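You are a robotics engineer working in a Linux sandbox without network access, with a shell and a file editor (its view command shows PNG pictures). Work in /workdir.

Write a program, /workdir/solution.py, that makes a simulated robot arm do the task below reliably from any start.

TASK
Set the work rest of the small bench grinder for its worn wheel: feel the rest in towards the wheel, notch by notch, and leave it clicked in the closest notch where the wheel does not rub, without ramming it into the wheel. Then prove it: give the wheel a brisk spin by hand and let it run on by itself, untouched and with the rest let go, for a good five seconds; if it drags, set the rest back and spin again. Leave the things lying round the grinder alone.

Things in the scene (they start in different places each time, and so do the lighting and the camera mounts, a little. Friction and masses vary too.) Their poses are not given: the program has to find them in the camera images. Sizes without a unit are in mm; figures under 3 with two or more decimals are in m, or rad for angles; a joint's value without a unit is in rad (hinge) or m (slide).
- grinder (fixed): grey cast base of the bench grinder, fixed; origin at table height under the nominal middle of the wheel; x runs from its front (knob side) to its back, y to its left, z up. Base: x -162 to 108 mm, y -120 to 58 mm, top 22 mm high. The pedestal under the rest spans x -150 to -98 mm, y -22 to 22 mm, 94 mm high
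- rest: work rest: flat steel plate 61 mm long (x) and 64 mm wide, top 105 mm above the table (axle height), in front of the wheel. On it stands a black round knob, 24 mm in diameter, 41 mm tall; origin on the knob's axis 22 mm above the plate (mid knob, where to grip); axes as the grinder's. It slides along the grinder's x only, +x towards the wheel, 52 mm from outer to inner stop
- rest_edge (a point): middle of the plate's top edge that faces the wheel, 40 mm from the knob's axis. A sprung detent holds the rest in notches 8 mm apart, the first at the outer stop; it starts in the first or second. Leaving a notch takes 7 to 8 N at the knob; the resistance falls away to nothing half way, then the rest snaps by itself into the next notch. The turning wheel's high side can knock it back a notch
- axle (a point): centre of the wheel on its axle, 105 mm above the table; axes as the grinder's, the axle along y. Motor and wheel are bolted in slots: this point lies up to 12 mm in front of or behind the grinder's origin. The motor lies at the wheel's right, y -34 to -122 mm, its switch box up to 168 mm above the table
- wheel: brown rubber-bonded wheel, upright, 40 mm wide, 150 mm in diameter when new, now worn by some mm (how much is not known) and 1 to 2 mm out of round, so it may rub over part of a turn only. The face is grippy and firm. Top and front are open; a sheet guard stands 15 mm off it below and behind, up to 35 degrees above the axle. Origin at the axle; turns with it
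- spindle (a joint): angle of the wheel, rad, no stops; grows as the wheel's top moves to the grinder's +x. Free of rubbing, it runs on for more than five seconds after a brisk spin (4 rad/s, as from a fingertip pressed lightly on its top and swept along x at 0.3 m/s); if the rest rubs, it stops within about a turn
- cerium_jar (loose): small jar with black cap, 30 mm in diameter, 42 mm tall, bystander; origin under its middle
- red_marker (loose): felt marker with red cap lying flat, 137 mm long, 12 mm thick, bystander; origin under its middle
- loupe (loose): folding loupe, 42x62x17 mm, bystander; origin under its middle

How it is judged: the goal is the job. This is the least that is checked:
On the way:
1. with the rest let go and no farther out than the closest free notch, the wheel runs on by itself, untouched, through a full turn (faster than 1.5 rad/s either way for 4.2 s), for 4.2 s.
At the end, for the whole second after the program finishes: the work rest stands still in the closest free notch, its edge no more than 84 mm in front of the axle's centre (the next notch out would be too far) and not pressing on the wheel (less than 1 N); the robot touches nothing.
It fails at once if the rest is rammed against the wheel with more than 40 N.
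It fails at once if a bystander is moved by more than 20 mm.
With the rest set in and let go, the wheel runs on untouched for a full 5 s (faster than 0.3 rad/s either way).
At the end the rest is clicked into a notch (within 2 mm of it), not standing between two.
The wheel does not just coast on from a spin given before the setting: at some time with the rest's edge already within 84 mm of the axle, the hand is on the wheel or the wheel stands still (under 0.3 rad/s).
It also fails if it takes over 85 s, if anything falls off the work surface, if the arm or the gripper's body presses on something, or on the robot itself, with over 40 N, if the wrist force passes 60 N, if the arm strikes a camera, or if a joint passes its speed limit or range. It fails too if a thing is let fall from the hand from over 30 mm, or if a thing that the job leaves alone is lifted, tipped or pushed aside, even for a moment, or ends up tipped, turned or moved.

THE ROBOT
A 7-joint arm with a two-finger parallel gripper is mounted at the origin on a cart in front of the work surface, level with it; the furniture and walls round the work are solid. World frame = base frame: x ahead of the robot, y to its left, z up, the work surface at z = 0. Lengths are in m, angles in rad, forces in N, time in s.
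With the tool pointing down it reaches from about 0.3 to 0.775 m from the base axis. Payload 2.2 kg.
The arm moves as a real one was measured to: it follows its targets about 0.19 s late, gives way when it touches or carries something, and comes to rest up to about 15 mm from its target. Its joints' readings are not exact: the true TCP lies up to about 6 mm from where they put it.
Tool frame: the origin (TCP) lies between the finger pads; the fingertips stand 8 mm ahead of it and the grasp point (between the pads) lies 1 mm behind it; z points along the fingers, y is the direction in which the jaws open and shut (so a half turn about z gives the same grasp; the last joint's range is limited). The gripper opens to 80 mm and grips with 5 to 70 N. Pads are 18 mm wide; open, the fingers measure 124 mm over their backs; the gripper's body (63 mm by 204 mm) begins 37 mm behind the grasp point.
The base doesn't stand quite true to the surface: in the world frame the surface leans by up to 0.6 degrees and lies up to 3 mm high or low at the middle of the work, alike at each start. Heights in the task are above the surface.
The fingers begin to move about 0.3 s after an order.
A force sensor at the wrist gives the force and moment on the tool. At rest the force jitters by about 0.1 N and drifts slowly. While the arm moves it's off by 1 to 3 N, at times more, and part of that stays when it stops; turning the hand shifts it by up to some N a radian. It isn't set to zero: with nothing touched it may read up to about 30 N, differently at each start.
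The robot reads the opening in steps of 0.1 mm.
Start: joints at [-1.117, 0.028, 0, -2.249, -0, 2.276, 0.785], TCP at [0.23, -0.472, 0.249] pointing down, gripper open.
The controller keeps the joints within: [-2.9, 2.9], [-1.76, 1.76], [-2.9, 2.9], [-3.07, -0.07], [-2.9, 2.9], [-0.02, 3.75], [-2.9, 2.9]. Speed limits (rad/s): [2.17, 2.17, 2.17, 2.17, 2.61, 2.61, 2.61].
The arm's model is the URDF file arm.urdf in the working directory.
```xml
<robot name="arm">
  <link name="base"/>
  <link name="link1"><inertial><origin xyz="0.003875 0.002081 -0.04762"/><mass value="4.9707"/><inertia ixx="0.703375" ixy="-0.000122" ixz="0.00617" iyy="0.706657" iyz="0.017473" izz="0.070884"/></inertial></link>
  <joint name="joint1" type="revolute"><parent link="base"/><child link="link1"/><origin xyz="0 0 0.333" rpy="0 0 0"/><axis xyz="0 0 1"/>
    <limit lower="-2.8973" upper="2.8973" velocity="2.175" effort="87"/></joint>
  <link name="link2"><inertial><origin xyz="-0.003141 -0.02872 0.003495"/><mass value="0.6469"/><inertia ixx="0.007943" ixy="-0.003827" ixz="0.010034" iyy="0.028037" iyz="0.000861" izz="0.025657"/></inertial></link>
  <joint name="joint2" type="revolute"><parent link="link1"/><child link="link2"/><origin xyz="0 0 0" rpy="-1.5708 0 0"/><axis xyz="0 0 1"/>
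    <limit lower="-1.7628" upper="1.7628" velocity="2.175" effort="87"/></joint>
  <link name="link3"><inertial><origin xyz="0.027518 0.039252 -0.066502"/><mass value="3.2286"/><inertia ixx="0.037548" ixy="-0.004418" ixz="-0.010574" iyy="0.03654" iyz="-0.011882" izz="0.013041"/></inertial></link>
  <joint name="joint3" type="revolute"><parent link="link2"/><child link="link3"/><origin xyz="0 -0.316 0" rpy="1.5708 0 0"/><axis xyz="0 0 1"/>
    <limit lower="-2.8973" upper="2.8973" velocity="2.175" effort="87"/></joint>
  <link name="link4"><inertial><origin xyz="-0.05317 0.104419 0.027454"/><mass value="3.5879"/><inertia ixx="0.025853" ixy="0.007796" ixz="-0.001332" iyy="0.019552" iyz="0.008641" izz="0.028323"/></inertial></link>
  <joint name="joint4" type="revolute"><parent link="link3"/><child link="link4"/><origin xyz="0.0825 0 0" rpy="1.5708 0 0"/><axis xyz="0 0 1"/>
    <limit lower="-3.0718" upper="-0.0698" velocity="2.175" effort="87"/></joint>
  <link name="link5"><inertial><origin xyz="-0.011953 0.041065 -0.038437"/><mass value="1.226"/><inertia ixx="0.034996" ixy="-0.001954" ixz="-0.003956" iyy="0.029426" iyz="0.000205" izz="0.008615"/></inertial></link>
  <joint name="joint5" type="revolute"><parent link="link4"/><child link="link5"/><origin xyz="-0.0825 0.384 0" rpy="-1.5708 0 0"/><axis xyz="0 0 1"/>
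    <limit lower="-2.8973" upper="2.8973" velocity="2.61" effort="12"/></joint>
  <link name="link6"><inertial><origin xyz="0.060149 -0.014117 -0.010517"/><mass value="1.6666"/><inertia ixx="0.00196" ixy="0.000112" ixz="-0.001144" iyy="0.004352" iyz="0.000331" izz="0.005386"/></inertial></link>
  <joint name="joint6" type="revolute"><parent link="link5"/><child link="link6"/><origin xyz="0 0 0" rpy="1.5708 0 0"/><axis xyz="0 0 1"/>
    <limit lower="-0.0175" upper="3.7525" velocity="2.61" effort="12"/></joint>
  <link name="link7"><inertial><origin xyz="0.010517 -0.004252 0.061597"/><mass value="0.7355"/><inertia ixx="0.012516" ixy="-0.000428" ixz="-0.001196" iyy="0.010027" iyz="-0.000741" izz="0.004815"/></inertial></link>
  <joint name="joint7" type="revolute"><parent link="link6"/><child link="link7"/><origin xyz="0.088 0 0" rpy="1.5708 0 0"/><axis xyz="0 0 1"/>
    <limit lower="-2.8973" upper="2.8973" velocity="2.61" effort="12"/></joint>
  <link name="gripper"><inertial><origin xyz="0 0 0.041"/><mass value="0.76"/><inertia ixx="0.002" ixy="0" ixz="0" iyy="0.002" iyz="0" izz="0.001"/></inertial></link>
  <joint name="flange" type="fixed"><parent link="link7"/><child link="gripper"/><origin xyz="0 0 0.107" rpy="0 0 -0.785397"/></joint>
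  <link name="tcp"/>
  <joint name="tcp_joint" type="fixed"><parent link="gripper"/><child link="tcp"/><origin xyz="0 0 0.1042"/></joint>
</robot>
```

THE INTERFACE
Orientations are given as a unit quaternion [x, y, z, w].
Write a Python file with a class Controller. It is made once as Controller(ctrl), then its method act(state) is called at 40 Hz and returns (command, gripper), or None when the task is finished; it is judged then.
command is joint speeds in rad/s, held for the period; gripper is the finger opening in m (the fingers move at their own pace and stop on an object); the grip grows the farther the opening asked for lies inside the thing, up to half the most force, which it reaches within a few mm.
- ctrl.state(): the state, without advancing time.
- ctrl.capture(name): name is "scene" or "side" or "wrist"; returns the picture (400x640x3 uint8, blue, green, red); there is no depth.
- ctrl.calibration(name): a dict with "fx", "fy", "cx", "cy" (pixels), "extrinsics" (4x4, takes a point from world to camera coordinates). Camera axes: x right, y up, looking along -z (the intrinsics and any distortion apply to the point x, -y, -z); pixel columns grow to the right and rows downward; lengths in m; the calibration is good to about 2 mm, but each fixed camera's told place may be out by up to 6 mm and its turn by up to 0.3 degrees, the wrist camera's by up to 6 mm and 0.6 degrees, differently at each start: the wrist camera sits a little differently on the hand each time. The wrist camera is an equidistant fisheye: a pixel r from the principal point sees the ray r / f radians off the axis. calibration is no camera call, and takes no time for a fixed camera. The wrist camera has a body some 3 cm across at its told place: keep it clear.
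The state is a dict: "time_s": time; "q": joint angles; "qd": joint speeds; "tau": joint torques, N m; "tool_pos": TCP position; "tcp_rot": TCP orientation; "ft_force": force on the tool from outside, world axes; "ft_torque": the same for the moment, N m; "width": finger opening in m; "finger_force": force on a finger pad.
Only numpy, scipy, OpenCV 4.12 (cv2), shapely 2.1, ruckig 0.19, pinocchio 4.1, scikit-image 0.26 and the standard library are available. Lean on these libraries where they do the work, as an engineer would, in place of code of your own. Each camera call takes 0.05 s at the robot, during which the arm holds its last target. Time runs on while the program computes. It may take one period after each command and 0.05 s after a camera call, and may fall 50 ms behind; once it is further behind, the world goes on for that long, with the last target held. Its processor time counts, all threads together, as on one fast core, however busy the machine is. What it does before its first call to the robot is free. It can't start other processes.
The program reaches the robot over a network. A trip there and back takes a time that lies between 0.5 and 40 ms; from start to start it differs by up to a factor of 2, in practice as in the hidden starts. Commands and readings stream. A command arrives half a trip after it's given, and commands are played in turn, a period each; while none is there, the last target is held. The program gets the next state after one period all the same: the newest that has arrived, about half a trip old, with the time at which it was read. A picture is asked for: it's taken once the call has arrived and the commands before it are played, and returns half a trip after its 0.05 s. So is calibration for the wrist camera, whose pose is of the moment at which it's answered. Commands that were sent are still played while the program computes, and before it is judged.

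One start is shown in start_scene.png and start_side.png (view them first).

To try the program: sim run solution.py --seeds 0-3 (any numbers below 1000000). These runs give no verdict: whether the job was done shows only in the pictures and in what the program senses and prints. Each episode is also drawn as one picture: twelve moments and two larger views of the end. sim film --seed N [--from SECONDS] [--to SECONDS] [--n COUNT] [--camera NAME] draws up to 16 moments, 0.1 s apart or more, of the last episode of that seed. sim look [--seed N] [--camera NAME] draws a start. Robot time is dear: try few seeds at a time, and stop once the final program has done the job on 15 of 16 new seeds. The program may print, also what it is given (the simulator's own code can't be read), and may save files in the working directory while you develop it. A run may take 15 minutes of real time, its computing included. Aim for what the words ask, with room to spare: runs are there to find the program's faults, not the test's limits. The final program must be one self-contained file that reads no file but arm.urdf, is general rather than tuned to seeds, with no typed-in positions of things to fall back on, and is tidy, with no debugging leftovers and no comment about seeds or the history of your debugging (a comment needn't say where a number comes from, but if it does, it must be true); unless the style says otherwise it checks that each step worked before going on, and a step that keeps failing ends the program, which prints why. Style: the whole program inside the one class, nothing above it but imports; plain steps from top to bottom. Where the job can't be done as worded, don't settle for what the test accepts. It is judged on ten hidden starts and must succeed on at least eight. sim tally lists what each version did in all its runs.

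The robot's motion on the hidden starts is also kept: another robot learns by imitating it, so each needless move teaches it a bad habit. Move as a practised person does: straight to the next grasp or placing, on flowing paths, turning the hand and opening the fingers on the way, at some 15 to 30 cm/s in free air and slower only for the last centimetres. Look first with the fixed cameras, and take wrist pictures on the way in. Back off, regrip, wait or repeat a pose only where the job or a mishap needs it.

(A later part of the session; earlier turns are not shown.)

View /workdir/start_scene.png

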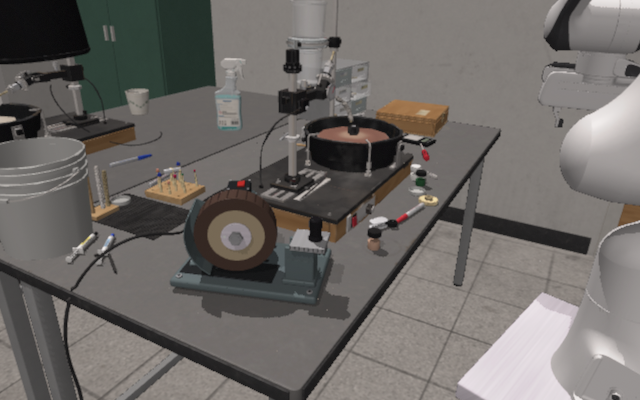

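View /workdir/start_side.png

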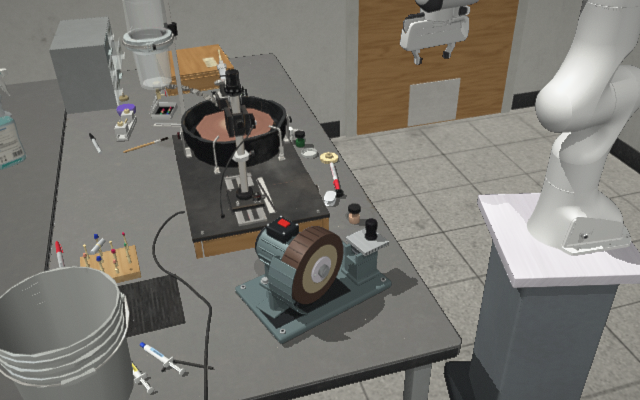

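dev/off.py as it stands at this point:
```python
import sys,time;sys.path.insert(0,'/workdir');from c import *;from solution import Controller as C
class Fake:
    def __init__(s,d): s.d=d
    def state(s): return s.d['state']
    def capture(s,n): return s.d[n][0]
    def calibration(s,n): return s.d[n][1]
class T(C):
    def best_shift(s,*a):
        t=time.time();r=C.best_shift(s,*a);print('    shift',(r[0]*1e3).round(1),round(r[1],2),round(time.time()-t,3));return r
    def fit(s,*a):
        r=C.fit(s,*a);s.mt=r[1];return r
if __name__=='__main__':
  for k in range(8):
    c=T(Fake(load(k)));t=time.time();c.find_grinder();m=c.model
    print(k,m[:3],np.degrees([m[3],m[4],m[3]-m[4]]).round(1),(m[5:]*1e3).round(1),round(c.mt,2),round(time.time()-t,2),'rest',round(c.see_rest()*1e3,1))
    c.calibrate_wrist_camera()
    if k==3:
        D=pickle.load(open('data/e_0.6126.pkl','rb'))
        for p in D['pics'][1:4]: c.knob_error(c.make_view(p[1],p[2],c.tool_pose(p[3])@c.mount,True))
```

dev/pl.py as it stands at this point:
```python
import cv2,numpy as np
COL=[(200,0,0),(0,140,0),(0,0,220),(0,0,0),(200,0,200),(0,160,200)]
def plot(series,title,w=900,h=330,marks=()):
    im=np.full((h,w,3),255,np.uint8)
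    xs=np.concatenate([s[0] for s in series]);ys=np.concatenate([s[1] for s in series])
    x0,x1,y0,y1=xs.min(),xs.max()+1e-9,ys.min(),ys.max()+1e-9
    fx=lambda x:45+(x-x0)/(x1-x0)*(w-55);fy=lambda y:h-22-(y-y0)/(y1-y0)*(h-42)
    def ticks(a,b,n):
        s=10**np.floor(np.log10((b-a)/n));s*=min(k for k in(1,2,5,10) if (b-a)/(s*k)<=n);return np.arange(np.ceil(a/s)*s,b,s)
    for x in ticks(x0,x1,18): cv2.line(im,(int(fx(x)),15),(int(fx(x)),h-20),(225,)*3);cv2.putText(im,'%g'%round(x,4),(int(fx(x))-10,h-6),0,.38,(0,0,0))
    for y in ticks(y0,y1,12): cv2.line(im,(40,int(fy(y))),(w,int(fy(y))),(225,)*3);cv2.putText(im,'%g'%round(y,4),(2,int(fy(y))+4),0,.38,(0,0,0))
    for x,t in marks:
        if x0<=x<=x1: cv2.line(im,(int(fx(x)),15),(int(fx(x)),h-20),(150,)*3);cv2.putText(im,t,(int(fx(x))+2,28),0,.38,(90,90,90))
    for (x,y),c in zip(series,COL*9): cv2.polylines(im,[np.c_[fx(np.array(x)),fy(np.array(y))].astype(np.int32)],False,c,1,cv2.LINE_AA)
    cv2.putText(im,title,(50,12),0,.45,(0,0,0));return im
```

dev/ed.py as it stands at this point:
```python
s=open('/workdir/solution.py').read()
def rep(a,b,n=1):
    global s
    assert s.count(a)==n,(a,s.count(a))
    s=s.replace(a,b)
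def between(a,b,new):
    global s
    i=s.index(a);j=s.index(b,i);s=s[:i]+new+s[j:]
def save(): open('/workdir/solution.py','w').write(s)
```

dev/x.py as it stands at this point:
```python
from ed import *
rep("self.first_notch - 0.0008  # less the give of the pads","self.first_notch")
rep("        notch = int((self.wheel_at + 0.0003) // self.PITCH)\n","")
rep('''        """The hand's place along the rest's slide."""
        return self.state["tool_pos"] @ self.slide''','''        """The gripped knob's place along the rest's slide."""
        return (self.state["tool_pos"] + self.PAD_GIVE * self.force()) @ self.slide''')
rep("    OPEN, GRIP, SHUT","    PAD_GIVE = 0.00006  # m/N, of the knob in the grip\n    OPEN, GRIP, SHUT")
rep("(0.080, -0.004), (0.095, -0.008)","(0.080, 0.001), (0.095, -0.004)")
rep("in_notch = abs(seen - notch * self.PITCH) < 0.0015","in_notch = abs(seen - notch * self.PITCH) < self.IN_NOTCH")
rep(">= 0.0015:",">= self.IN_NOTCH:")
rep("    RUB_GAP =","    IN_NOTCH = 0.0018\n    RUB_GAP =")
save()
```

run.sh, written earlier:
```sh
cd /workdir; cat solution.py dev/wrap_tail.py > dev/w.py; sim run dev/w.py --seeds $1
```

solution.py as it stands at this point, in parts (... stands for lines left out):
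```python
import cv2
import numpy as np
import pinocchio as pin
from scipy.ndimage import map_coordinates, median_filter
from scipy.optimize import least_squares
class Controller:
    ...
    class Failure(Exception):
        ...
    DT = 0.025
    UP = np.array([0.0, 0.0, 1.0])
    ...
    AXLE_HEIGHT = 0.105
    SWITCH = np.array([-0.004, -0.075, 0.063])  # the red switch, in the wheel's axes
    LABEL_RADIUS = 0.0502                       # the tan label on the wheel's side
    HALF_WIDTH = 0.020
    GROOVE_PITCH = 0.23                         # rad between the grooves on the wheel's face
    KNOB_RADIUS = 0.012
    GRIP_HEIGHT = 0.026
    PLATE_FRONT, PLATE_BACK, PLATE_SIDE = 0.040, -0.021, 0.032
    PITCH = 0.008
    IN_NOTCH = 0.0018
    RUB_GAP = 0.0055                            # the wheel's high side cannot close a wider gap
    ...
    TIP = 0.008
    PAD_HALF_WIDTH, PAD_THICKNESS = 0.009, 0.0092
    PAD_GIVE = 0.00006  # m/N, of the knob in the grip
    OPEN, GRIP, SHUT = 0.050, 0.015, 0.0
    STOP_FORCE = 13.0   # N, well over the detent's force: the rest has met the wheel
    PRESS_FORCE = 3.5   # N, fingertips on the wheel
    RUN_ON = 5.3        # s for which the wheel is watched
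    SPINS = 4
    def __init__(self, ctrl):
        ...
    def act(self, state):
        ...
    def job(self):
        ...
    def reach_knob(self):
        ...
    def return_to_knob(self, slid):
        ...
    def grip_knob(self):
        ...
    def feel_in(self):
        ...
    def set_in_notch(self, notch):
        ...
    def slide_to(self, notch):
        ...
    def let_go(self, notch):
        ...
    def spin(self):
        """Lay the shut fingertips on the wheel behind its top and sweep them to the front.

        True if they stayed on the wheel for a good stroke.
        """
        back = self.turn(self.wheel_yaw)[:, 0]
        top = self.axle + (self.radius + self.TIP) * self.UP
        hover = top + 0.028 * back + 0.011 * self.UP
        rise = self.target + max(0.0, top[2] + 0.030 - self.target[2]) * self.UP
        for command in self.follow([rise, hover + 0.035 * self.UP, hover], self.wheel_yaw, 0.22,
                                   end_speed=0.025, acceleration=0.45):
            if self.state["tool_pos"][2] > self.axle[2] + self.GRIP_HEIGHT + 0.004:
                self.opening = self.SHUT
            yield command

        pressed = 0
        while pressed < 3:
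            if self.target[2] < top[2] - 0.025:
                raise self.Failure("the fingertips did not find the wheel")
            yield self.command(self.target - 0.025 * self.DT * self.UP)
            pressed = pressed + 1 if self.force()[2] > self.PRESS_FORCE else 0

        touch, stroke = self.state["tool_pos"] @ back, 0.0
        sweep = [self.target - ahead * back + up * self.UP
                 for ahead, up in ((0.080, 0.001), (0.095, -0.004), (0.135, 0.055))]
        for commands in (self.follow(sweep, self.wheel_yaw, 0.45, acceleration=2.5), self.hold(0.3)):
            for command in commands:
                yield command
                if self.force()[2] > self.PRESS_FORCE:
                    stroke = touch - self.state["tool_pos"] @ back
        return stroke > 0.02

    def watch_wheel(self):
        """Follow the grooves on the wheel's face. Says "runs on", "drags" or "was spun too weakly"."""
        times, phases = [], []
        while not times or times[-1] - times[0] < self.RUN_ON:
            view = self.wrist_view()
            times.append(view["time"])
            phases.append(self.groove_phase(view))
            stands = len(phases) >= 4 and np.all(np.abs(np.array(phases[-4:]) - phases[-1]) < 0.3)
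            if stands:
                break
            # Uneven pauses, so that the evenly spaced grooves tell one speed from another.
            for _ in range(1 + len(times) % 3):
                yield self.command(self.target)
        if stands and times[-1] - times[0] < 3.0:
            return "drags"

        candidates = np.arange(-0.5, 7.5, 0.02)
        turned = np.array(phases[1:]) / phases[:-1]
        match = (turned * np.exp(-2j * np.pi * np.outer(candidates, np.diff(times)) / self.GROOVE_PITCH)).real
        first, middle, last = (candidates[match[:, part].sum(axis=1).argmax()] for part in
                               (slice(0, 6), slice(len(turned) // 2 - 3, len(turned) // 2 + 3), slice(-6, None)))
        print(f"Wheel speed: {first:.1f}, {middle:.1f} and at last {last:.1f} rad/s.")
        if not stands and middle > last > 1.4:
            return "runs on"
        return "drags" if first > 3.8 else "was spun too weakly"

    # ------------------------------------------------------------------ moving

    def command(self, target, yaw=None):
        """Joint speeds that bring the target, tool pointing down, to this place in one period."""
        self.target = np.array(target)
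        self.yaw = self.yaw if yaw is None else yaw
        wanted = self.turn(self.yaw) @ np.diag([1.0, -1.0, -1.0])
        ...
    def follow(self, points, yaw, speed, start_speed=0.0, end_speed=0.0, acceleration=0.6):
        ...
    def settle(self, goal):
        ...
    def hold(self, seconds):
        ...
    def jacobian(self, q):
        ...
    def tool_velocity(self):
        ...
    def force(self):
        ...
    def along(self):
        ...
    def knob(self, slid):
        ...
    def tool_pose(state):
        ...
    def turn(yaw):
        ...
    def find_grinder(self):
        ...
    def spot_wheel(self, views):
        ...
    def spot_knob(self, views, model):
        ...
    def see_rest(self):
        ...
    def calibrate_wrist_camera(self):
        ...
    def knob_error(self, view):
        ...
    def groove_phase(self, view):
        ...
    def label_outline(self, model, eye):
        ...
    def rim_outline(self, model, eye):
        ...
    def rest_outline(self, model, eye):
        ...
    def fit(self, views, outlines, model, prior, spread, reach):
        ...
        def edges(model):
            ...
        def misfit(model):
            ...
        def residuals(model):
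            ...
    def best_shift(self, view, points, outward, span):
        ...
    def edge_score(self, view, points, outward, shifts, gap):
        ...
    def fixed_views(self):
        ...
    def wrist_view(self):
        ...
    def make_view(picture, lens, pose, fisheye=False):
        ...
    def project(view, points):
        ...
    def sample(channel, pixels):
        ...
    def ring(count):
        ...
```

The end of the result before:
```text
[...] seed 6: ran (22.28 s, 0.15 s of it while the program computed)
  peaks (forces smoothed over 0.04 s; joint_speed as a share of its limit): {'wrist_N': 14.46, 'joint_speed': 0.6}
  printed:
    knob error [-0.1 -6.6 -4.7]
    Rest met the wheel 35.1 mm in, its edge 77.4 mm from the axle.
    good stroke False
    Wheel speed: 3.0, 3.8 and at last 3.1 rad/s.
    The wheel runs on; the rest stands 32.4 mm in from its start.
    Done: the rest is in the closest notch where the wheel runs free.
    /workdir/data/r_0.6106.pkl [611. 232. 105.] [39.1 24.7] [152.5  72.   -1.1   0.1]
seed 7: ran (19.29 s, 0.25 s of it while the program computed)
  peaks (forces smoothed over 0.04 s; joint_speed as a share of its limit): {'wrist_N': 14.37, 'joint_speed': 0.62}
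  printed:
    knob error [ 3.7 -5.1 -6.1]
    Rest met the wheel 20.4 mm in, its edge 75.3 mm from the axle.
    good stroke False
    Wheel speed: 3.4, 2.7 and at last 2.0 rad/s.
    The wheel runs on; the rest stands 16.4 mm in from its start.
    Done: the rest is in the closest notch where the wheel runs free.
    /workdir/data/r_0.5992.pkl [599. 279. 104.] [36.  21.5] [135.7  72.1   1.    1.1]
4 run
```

```bash
cd /workdir; cat > dev/a7.py <<'E'
import sys;from off import *;from pl import plot
ims=[]
for f in sys.argv[1:]:
    D=pickle.load(open(f,'rb'));c=C.__new__(C);c.__dict__.update(D);L=D['log'];Rm=c.turn(D['wheel_yaw'])
    i1=[i for i,l in enumerate(L) if l['tag'].startswith('watch')][0];L=L[i1-80:i1];t=np.array([l['time_s'] for l in L]);g=lambda k:np.array([l[k] for l in L])
    P=(g('tool_pos')-D['axle'])@Rm*1e3;Tg=(g('p')-D['axle'])@Rm*1e3;F=(g('ft_force')-D['force_zero'])@Rm;V=np.linalg.norm(np.gradient(P,t,axis=0),axis=1)
    W=[p for p in c.pics if p[0]=='wrist'][2:][-40:];ts=np.array([p[2]['time_s'] for p in W])
    z=np.array([c.groove_phase(c.make_view(p[1],c.wrist,c.tool_pose(p[2])@c.mount,True)) for p in W])
    w=np.arange(-.5,7.5,.02);S=((z[1:]/z[:-1])*np.exp(-2j*np.pi*np.outer(w,np.diff(ts))/.23)).real
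    print(f,np.diff(ts)[:6].round(3));print(' ',np.round([w[S[:,i:i+6].sum(1).argmax()] for i in range(0,len(ts)-6,2)],1));print(' ',np.round([S[:,i:i+6].mean(1).max() for i in range(0,len(ts)-6,2)],2))
    a=P[:,0]>-60
    ims.append(np.hstack([plot([(P[a,0],P[a,2]),(Tg[a,0].clip(-60),Tg[a,2].clip(0,110))],f,w=600,h=260),plot([(t,F[:,i]) for i in range(3)]+[(t,V/40)],'F',w=700,h=260),plot([(P[a,0],F[a,2]),(P[a,0],V[a]/40),(P[a,0],P[a,1])],'Fz,v,y vs x',w=500,h=260)]))
cv2.imwrite('dev/o.png',np.vstack(ims))
E
python dev/a7.py data/r_0.5998.pkl data/r_0.6288.pkl data/r_0.6086.pkl data/r_0.6106.pkl data/r_0.6089.pkl
```

View /workdir/dev/o.png

```text
data/r_0.5998.pkl [0.142 0.092 0.117 0.142 0.092 0.117]
  [4.5 4.5 4.4 4.4 4.3 4.1 4.  3.9 3.9 3.9 3.8 3.7 3.6 3.4 3.4 3.3 3.3]
  [0.98 1.   0.99 0.96 0.92 0.93 0.97 0.99 1.   0.99 0.96 0.93 0.94 0.97 0.99 1.   1.  ]
data/r_0.6288.pkl [0.1   0.133 0.158 0.108 0.125 0.158]
  [3.3 3.2 3.1 3.  2.9 2.8 2.7 2.7 2.6 2.6 2.5 2.4 2.2 2.2 2.1 2.  2. ]
  [0.79 0.86 0.73 0.85 0.86 0.87 0.9  0.91 0.91 0.92 0.91 0.89 0.91 0.92 0.93 0.93 0.95]
data/r_0.6086.pkl [0.1   0.133 0.158 0.108 0.133 0.158]
  [3.7 3.6 3.5 3.4 3.4 3.4 3.3 4.8 3.  2.8 2.8 2.8 2.7 2.7 2.6 2.4 2.3]
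  [0.83 0.94 0.87 0.88 0.96 0.84 0.83 0.89 0.84 0.98 0.92 0.93 0.91 0.98 0.89 0.88 0.97]
data/r_0.6106.pkl [0.125 0.158 0.1   0.125 0.15  0.108]
  [4.6 2.8 6.2 4.4 4.3 4.2 4.1 3.9 3.8 3.7 1.9 1.9 3.5 3.4 3.3 3.2 3.1]
  [0.63 0.65 0.71 0.78 0.74 0.69 0.7  0.72 0.74 0.77 0.93 0.87 0.78 0.76 0.81 0.79 0.84]
data/r_0.6089.pkl [0.108 0.133 0.158 0.108 0.125 0.15 ]
  [4.8 4.7 4.5 4.3 4.3 4.4 4.3 4.1 3.9 3.8 3.8 3.8 3.7 3.6 3.4 3.3 3.3]
  [0.9  0.77 0.58 0.88 0.92 0.95 0.83 0.6  0.83 0.95 0.95 0.94 0.89 0.85 0.87 0.94 0.94]
```

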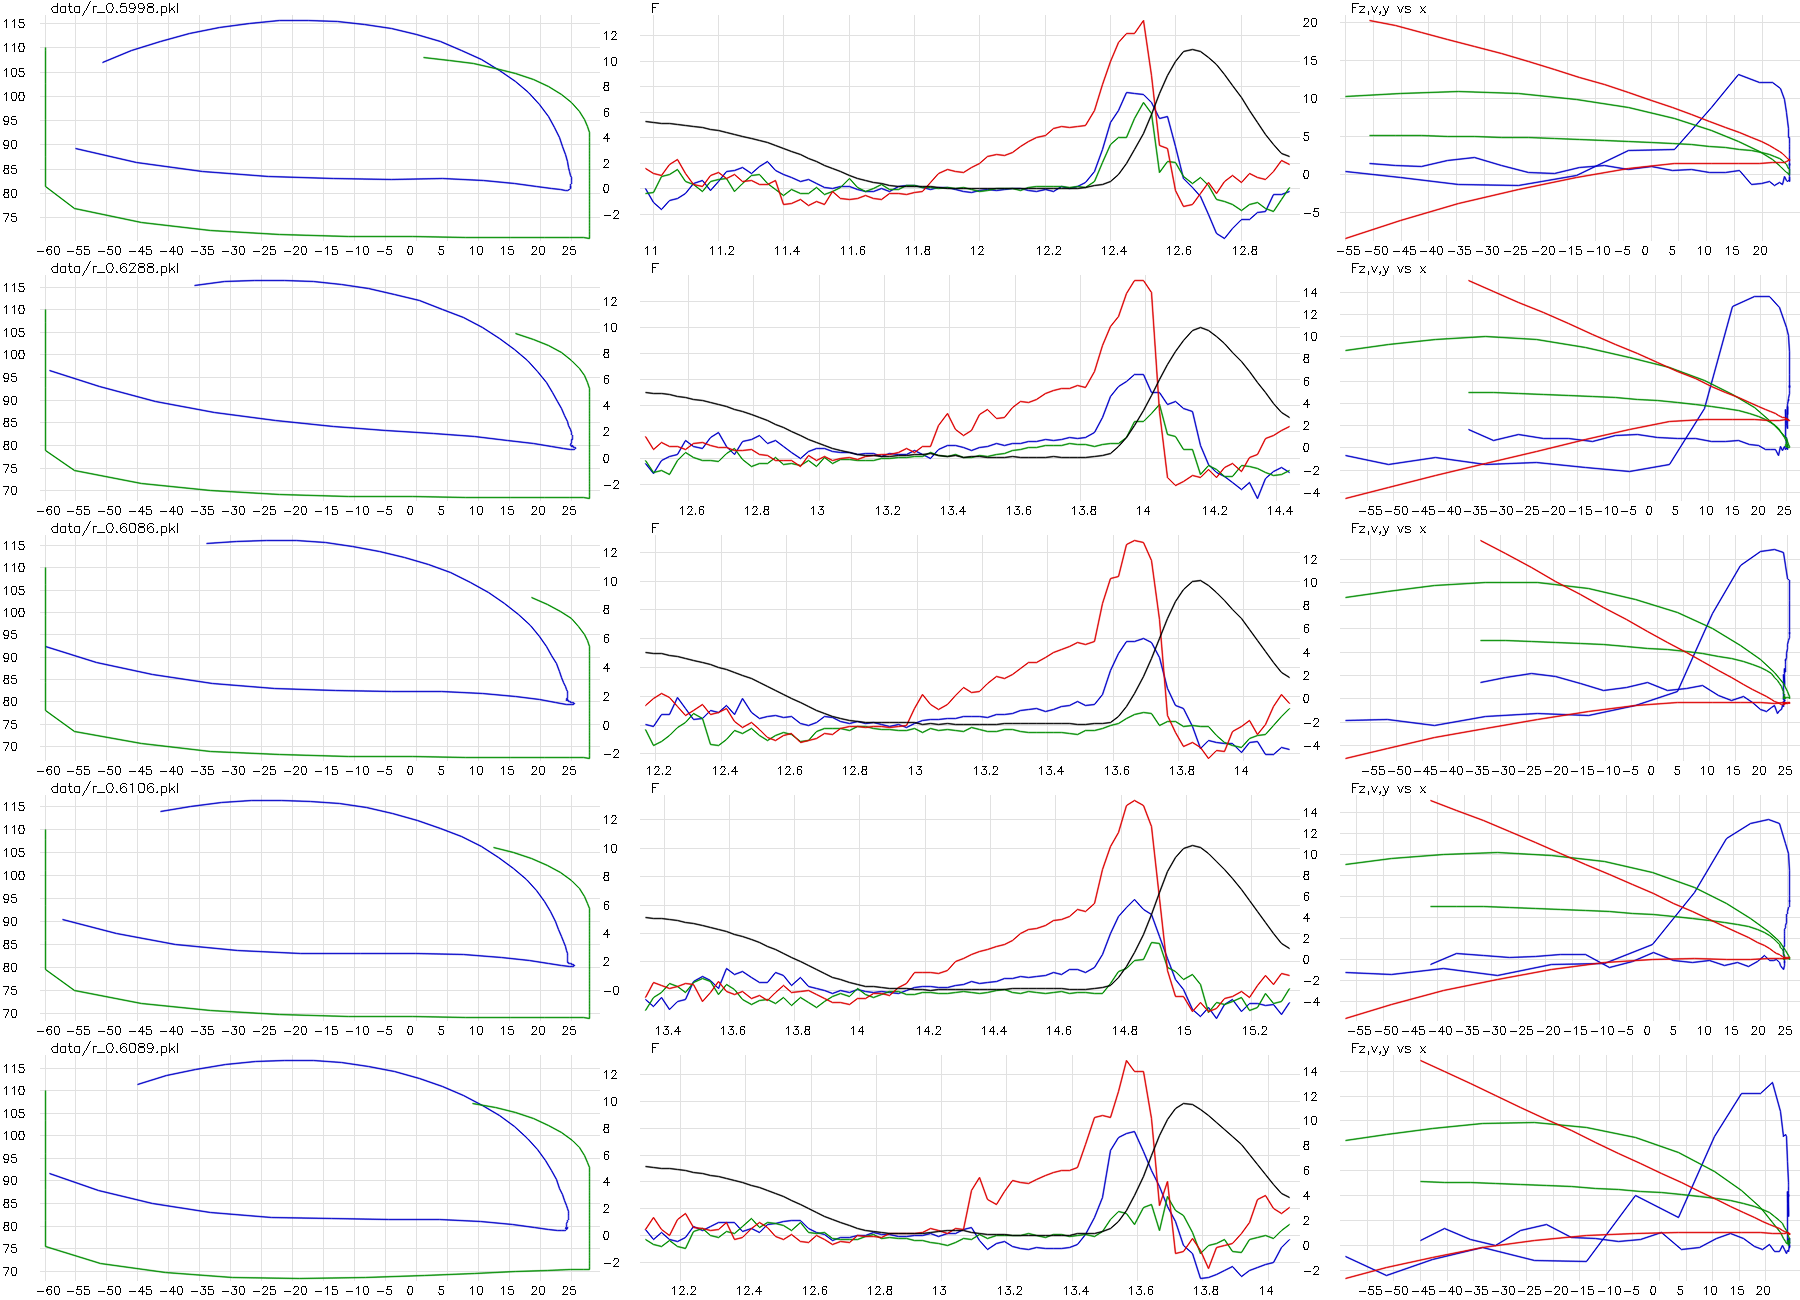

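```bash
cd /workdir; python - <<'E'
import numpy as np,itertools
w=np.arange(.7,8.3,.02);r=[]
for pat in itertools.combinations(range(1,8),4):
    r.append((max(np.cos(np.outer(w,b+.025*np.array(pat))*27.3).mean(1).max() for b in np.arange(.05,.1,.004)).round(2),pat))
print(sorted(r)[:6])
E
cat > dev/x.py <<'E'
from ed import *
rep("top + 0.028 * back + 0.011 * self.UP","top + 0.020 * back + 0.012 * self.UP")
rep("(0.080, 0.001), (0.095, -0.004), (0.135, 0.055)","(0.055, -0.014), (0.100, -0.022), (0.125, 0.055)")
rep("return stroke > 0.02","return stroke > 0.012")
between("            # Uneven pauses","    # ------------------------------------------------------------------ moving",'''            # Uneven pauses, so that the evenly spaced grooves tell one speed from another.
            yield from self.hold((1, 4, 2, 6)[len(times) % 4] * self.DT)
        if stands and times[-1] - times[0] < 3.0:
            return "drags"
        first, last = self.wheel_speeds(np.array(times), np.array(phases))
        print(f"Wheel speed: {first:.1f} rad/s at first, {last:.1f} after {times[-1] - times[0]:.1f} s.")
        if not stands and last > 1.3:
            return "runs on"
        return "drags" if first > 3.8 else "was spun too weakly"

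    def wheel_speeds(self, times, phases):
        """First and last speed of the evenly slowing wheel that best explains the grooves' phases."""
        first, last = (grid.ravel() for grid in np.meshgrid(*[np.arange(0, 7.5, 0.07)] * 2))
        share = ((times[1:] + times[:-1]) / 2 - times[0]) / (times[-1] - times[0])
        turned = (np.outer(first, 1 - share) + np.outer(last, share)) * np.diff(times)
        match = np.cos(np.angle(phases[1:] / phases[:-1]) - 2 * np.pi * turned / self.GROOVE_PITCH)
        best = np.where(first >= last, match.mean(axis=1), -1).argmax()
        return first[best], last[best]

''')
save()
E
python dev/x.py; sh dev/run.sh 3-6 | grep -v drawn; python dev/a7.py data/r_0.5585.pkl data/r_0.6288.pkl data/r_0.6086.pkl data/r_0.6106.pkl 2>&1 | tail -3
```

```text
[(np.float64(0.55), (1, 2, 3, 6)), (np.float64(0.55), (1, 2, 5, 7)), (np.float64(0.55), (1, 3, 6, 7)), (np.float64(0.55), (1, 4, 5, 6)), (np.float64(0.55), (2, 3, 4, 7)), (np.float64(0.55), (2, 5, 6, 7))]
seed 3: ran (26.48 s, 0.24 s of it while the program computed)
  peaks (forces smoothed over 0.04 s; joint_speed as a share of its limit): {'wrist_N': 18.16, 'joint_speed': 0.49}
  printed:
    knob error [ 1.5 -5.4 -3.4]
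    Rest met the wheel 16.1 mm in, its edge 75.2 mm from the axle.
    good stroke True
    The wheel drags; the rest stands 16.8 mm in from its start.
    good stroke True
    Wheel speed: 4.8 rad/s at first, 2.9 after 5.4 s.
    The wheel runs on; the rest stands 8.8 mm in from its start.
    Done: the rest is in the closest notch where the wheel runs free.
    /workdir/data/r_0.5585.pkl [559. 210. 105.] [43.7 29.3] [131.3  72.    1.7   0.4]
seed 4: ran (21.37 s, 0.19 s of it while the program computed)
  peaks (forces smoothed over 0.04 s; joint_speed as a share of its limit): {'wrist_N': 17.04, 'joint_speed': 0.61}
  printed:
    knob error [ 2.5 -5.1 -2.1]
    Rest met the wheel 26.1 mm in, its edge 76.7 mm from the axle.
    good stroke True
    Wheel speed: 4.3 rad/s at first, 2.5 after 5.4 s.
    The wheel runs on; the rest stands 24.4 mm in from its start.
    Done: the rest is in the closest notch where the wheel runs free.
    /workdir/data/r_0.6288.pkl [629. 243. 104.] [32.9 18.4] [142.9  71.9  -1.   -1.1]
seed 5: ran (20.97 s, 0.19 s of it while the program computed)
  peaks (forces smoothed over 0.04 s; joint_speed as a share of its limit): {'wrist_N': 17.41, 'joint_speed': 0.59}
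  printed:
    knob error [ 0.2 -6.6 -6.6]
    Rest met the wheel 22.8 mm in, its edge 74.8 mm from the axle.
    good stroke True
    Wheel speed: 4.8 rad/s at first, 2.9 after 5.4 s.
    The wheel runs on; the rest stands 16.4 mm in from its start.
    Done: the rest is in the closest notch where the wheel runs free.
    /workdir/data/r_0.6086.pkl [609. 268. 105.] [37.4 22.8] [137.6  71.6   1.3  -1.7]
seed 6: ran (22.48 s, 0.19 s of it while the program computed)
  peaks (forces smoothed over 0.04 s; joint_speed as a share of its limit): {'wrist_N': 17.46, 'joint_speed': 0.56}
  printed:
    knob error [-0.1 -6.6 -4.7]
    Rest met the wheel 35.1 mm in, its edge 77.4 mm from the axle.
    good stroke True
    Wheel speed: 4.5 rad/s at first, 2.6 after 5.4 s.
    The wheel runs on; the rest stands 32.4 mm in from its start.
    Done: the rest is in the closest notch where the wheel runs free.
    /workdir/data/r_0.6106.pkl [611. 232. 105.] [39.1 24.7] [152.5  72.   -1.1   0.1]
4 run
data/r_0.6106.pkl [0.175 0.133 0.225 0.1   0.183 0.125]
  [4.3 6.5 6.2 3.9 3.8 3.8 3.7 3.6 3.3 3.2 3.2 3.2 3.  2.9 2.8]
  [0.66 0.6  0.66 0.69 0.8  0.75 0.73 0.58 0.57 0.83 0.86 0.87 0.82 0.71 0.82]
```

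View /workdir/dev/o.png

```bash
cd /workdir; cat > dev/a8.py <<'E'
import sys;from off import *;from pl import plot
ims=[]
for f in sys.argv[1:]:
    D=pickle.load(open(f,'rb'));c=C.__new__(C);c.__dict__.update(D)
    tl=[l['time_s'] for l in c.log if l['tag'].startswith('spin')][-1]
    W=[p for p in c.pics if p[0]=='wrist' and p[2]['time_s']>tl];ts=np.array([p[2]['time_s'] for p in W])
    z=np.array([c.groove_phase(c.make_view(p[1],c.wrist,c.tool_pose(p[2])@c.mount,True)) for p in W])
    first,last=(g.ravel() for g in np.meshgrid(*[np.arange(0,7.5,.07)]*2));sh=((ts[1:]+ts[:-1])/2-ts[0])/(ts[-1]-ts[0])
    E=np.angle(z[1:]/z[:-1])-2*np.pi*(np.outer(first,1-sh)+np.outer(last,sh))*np.diff(ts)/.23
    M=np.where(first>=last,np.cos(E).mean(1),-1);b=M.argmax();o=np.where(np.hypot(first-first[b],last-last[b])>.8,M,-1)
    print(f,len(ts),first[b],last[b],M[b].round(2),'runner-up',o.max().round(2),first[o.argmax()],last[o.argmax()]);print(np.angle(np.exp(1j*E[b])).round(1));print((np.diff(ts)*120).round(1))
E
python dev/a8.py data/r_0.5585.pkl data/r_0.6288.pkl data/r_0.6086.pkl data/r_0.6106.pkl
```

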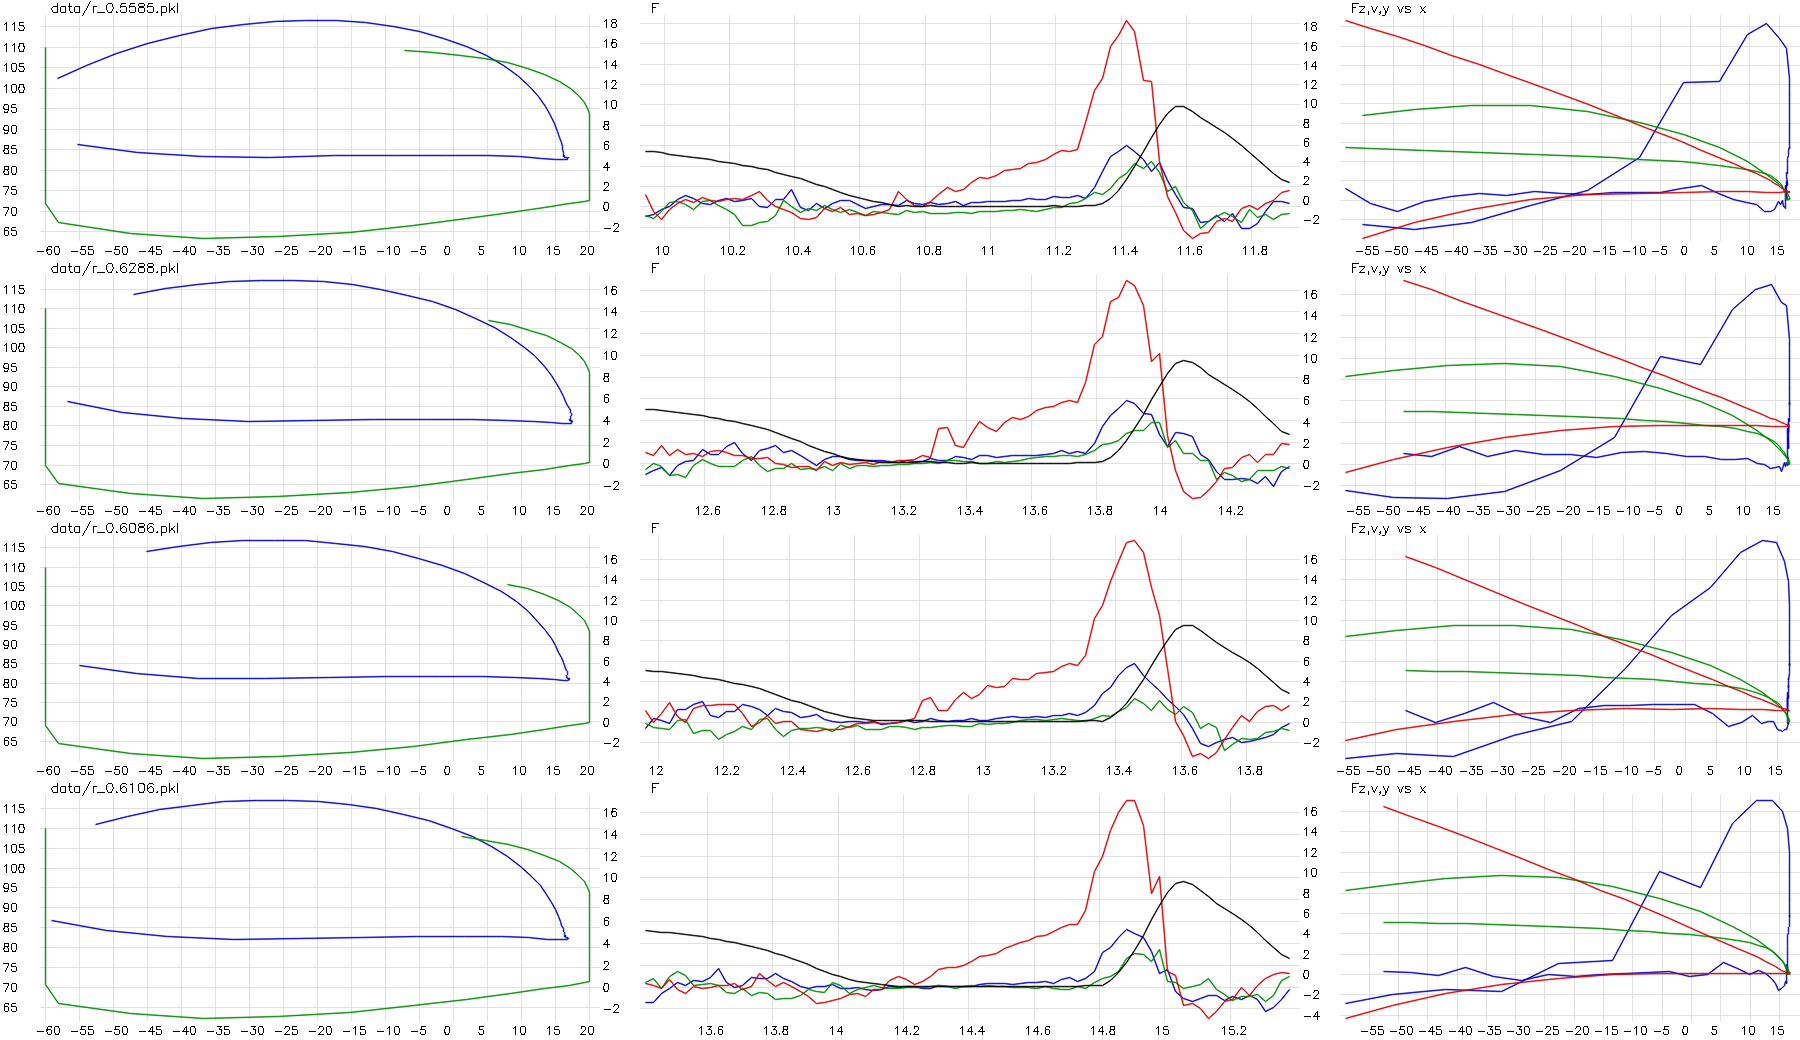

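```text
data/r_0.5585.pkl 37 4.83 2.9400000000000004 0.95 runner-up 0.38 2.5900000000000003 0.77
[-0.4 -0.6 -0.4  0.   0.2  0.3  0.6  0.   0.  -0.2 -0.5 -0.4 -0.3 -0.   0.1  0.1  0.3  0.1  0.  -0.1 -0.3 -1.3  0.1 -0.1 -0.3  0.   0.1  0.2  0.2  0.1  0.2
 -0.  -0.1 -0.1 -0.5 -0.1]
[20. 14. 26. 11. 20. 14. 26. 11. 21. 14. 26. 11. 20. 14. 26. 11. 20. 14. 26. 11. 20. 15. 26. 11. 20. 14. 26. 11. 20. 14. 26. 11. 20. 14. 26. 12.]
data/r_0.6288.pkl 34 4.340000000000001 2.5200000000000005 0.84 runner-up 0.43 6.510000000000001 4.48
[-0.5 -0.2  1.4 -0.8  0.1 -0.1  0.3 -1.2 -0.5  0.7 -0.1 -0.7  0.3  1.   0.1 -0.8 -0.3  0.5 -0.5 -1.  -0.2  0.6 -0.6  0.2  0.4  0.9 -0.2  0.1  0.1  0.7 -0.6
 -0.1  0. ]
[22. 16. 27. 13. 22. 16. 27. 13. 22. 15. 27. 13. 22. 15. 27. 13. 22. 15. 27. 13. 22. 15. 28. 13. 22. 15. 28. 13. 22. 15. 28. 13. 22.]
data/r_0.6086.pkl 34 4.83 2.9400000000000004 0.84 runner-up 0.32 2.8000000000000003 0.9100000000000001
[ 0.2 -0.2  1.  -1.3 -0.4 -0.4  0.2  0.2  0.4  1.3 -1.  -0.1 -0.6 -0.3 -0.5 -0.2  1.  -0.7  0.2  1.  -0.8 -0.2 -0.4 -0.4 -0.4 -0.2  0.5 -0.7  0.2  0.3  0.4
  0.1  0.1]
[22. 16. 27. 13. 22. 16. 28. 13. 22. 15. 28. 13. 22. 16. 28. 13. 21. 16. 28. 12. 22. 16. 28. 13. 22. 16. 27. 13. 22. 16. 28. 13. 22.]
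data/r_0.6106.pkl 35 4.48 2.5900000000000003 0.76 runner-up 0.35 7.000000000000001 3.5000000000000004
[-0.6 -1.2  1.4  0.3 -0.5  1.2 -0.1 -0.2 -1.3  0.6 -0.4 -0.8  1.   0.2  0.4 -0.8  0.9 -0.1 -1.3  0.6 -0.5 -0.9 -0.2  0.9  0.1 -0.4  1.1  0.1 -0.4  0.6  0.1
 -0.1 -0.8  0.6]
[21. 16. 27. 12. 22. 15. 27. 12. 22. 15. 27. 13. 21. 15. 27. 13. 21. 15. 28. 12. 21. 16. 28. 12. 21. 16. 27. 12. 22. 15. 27. 12. 22. 15.]
```

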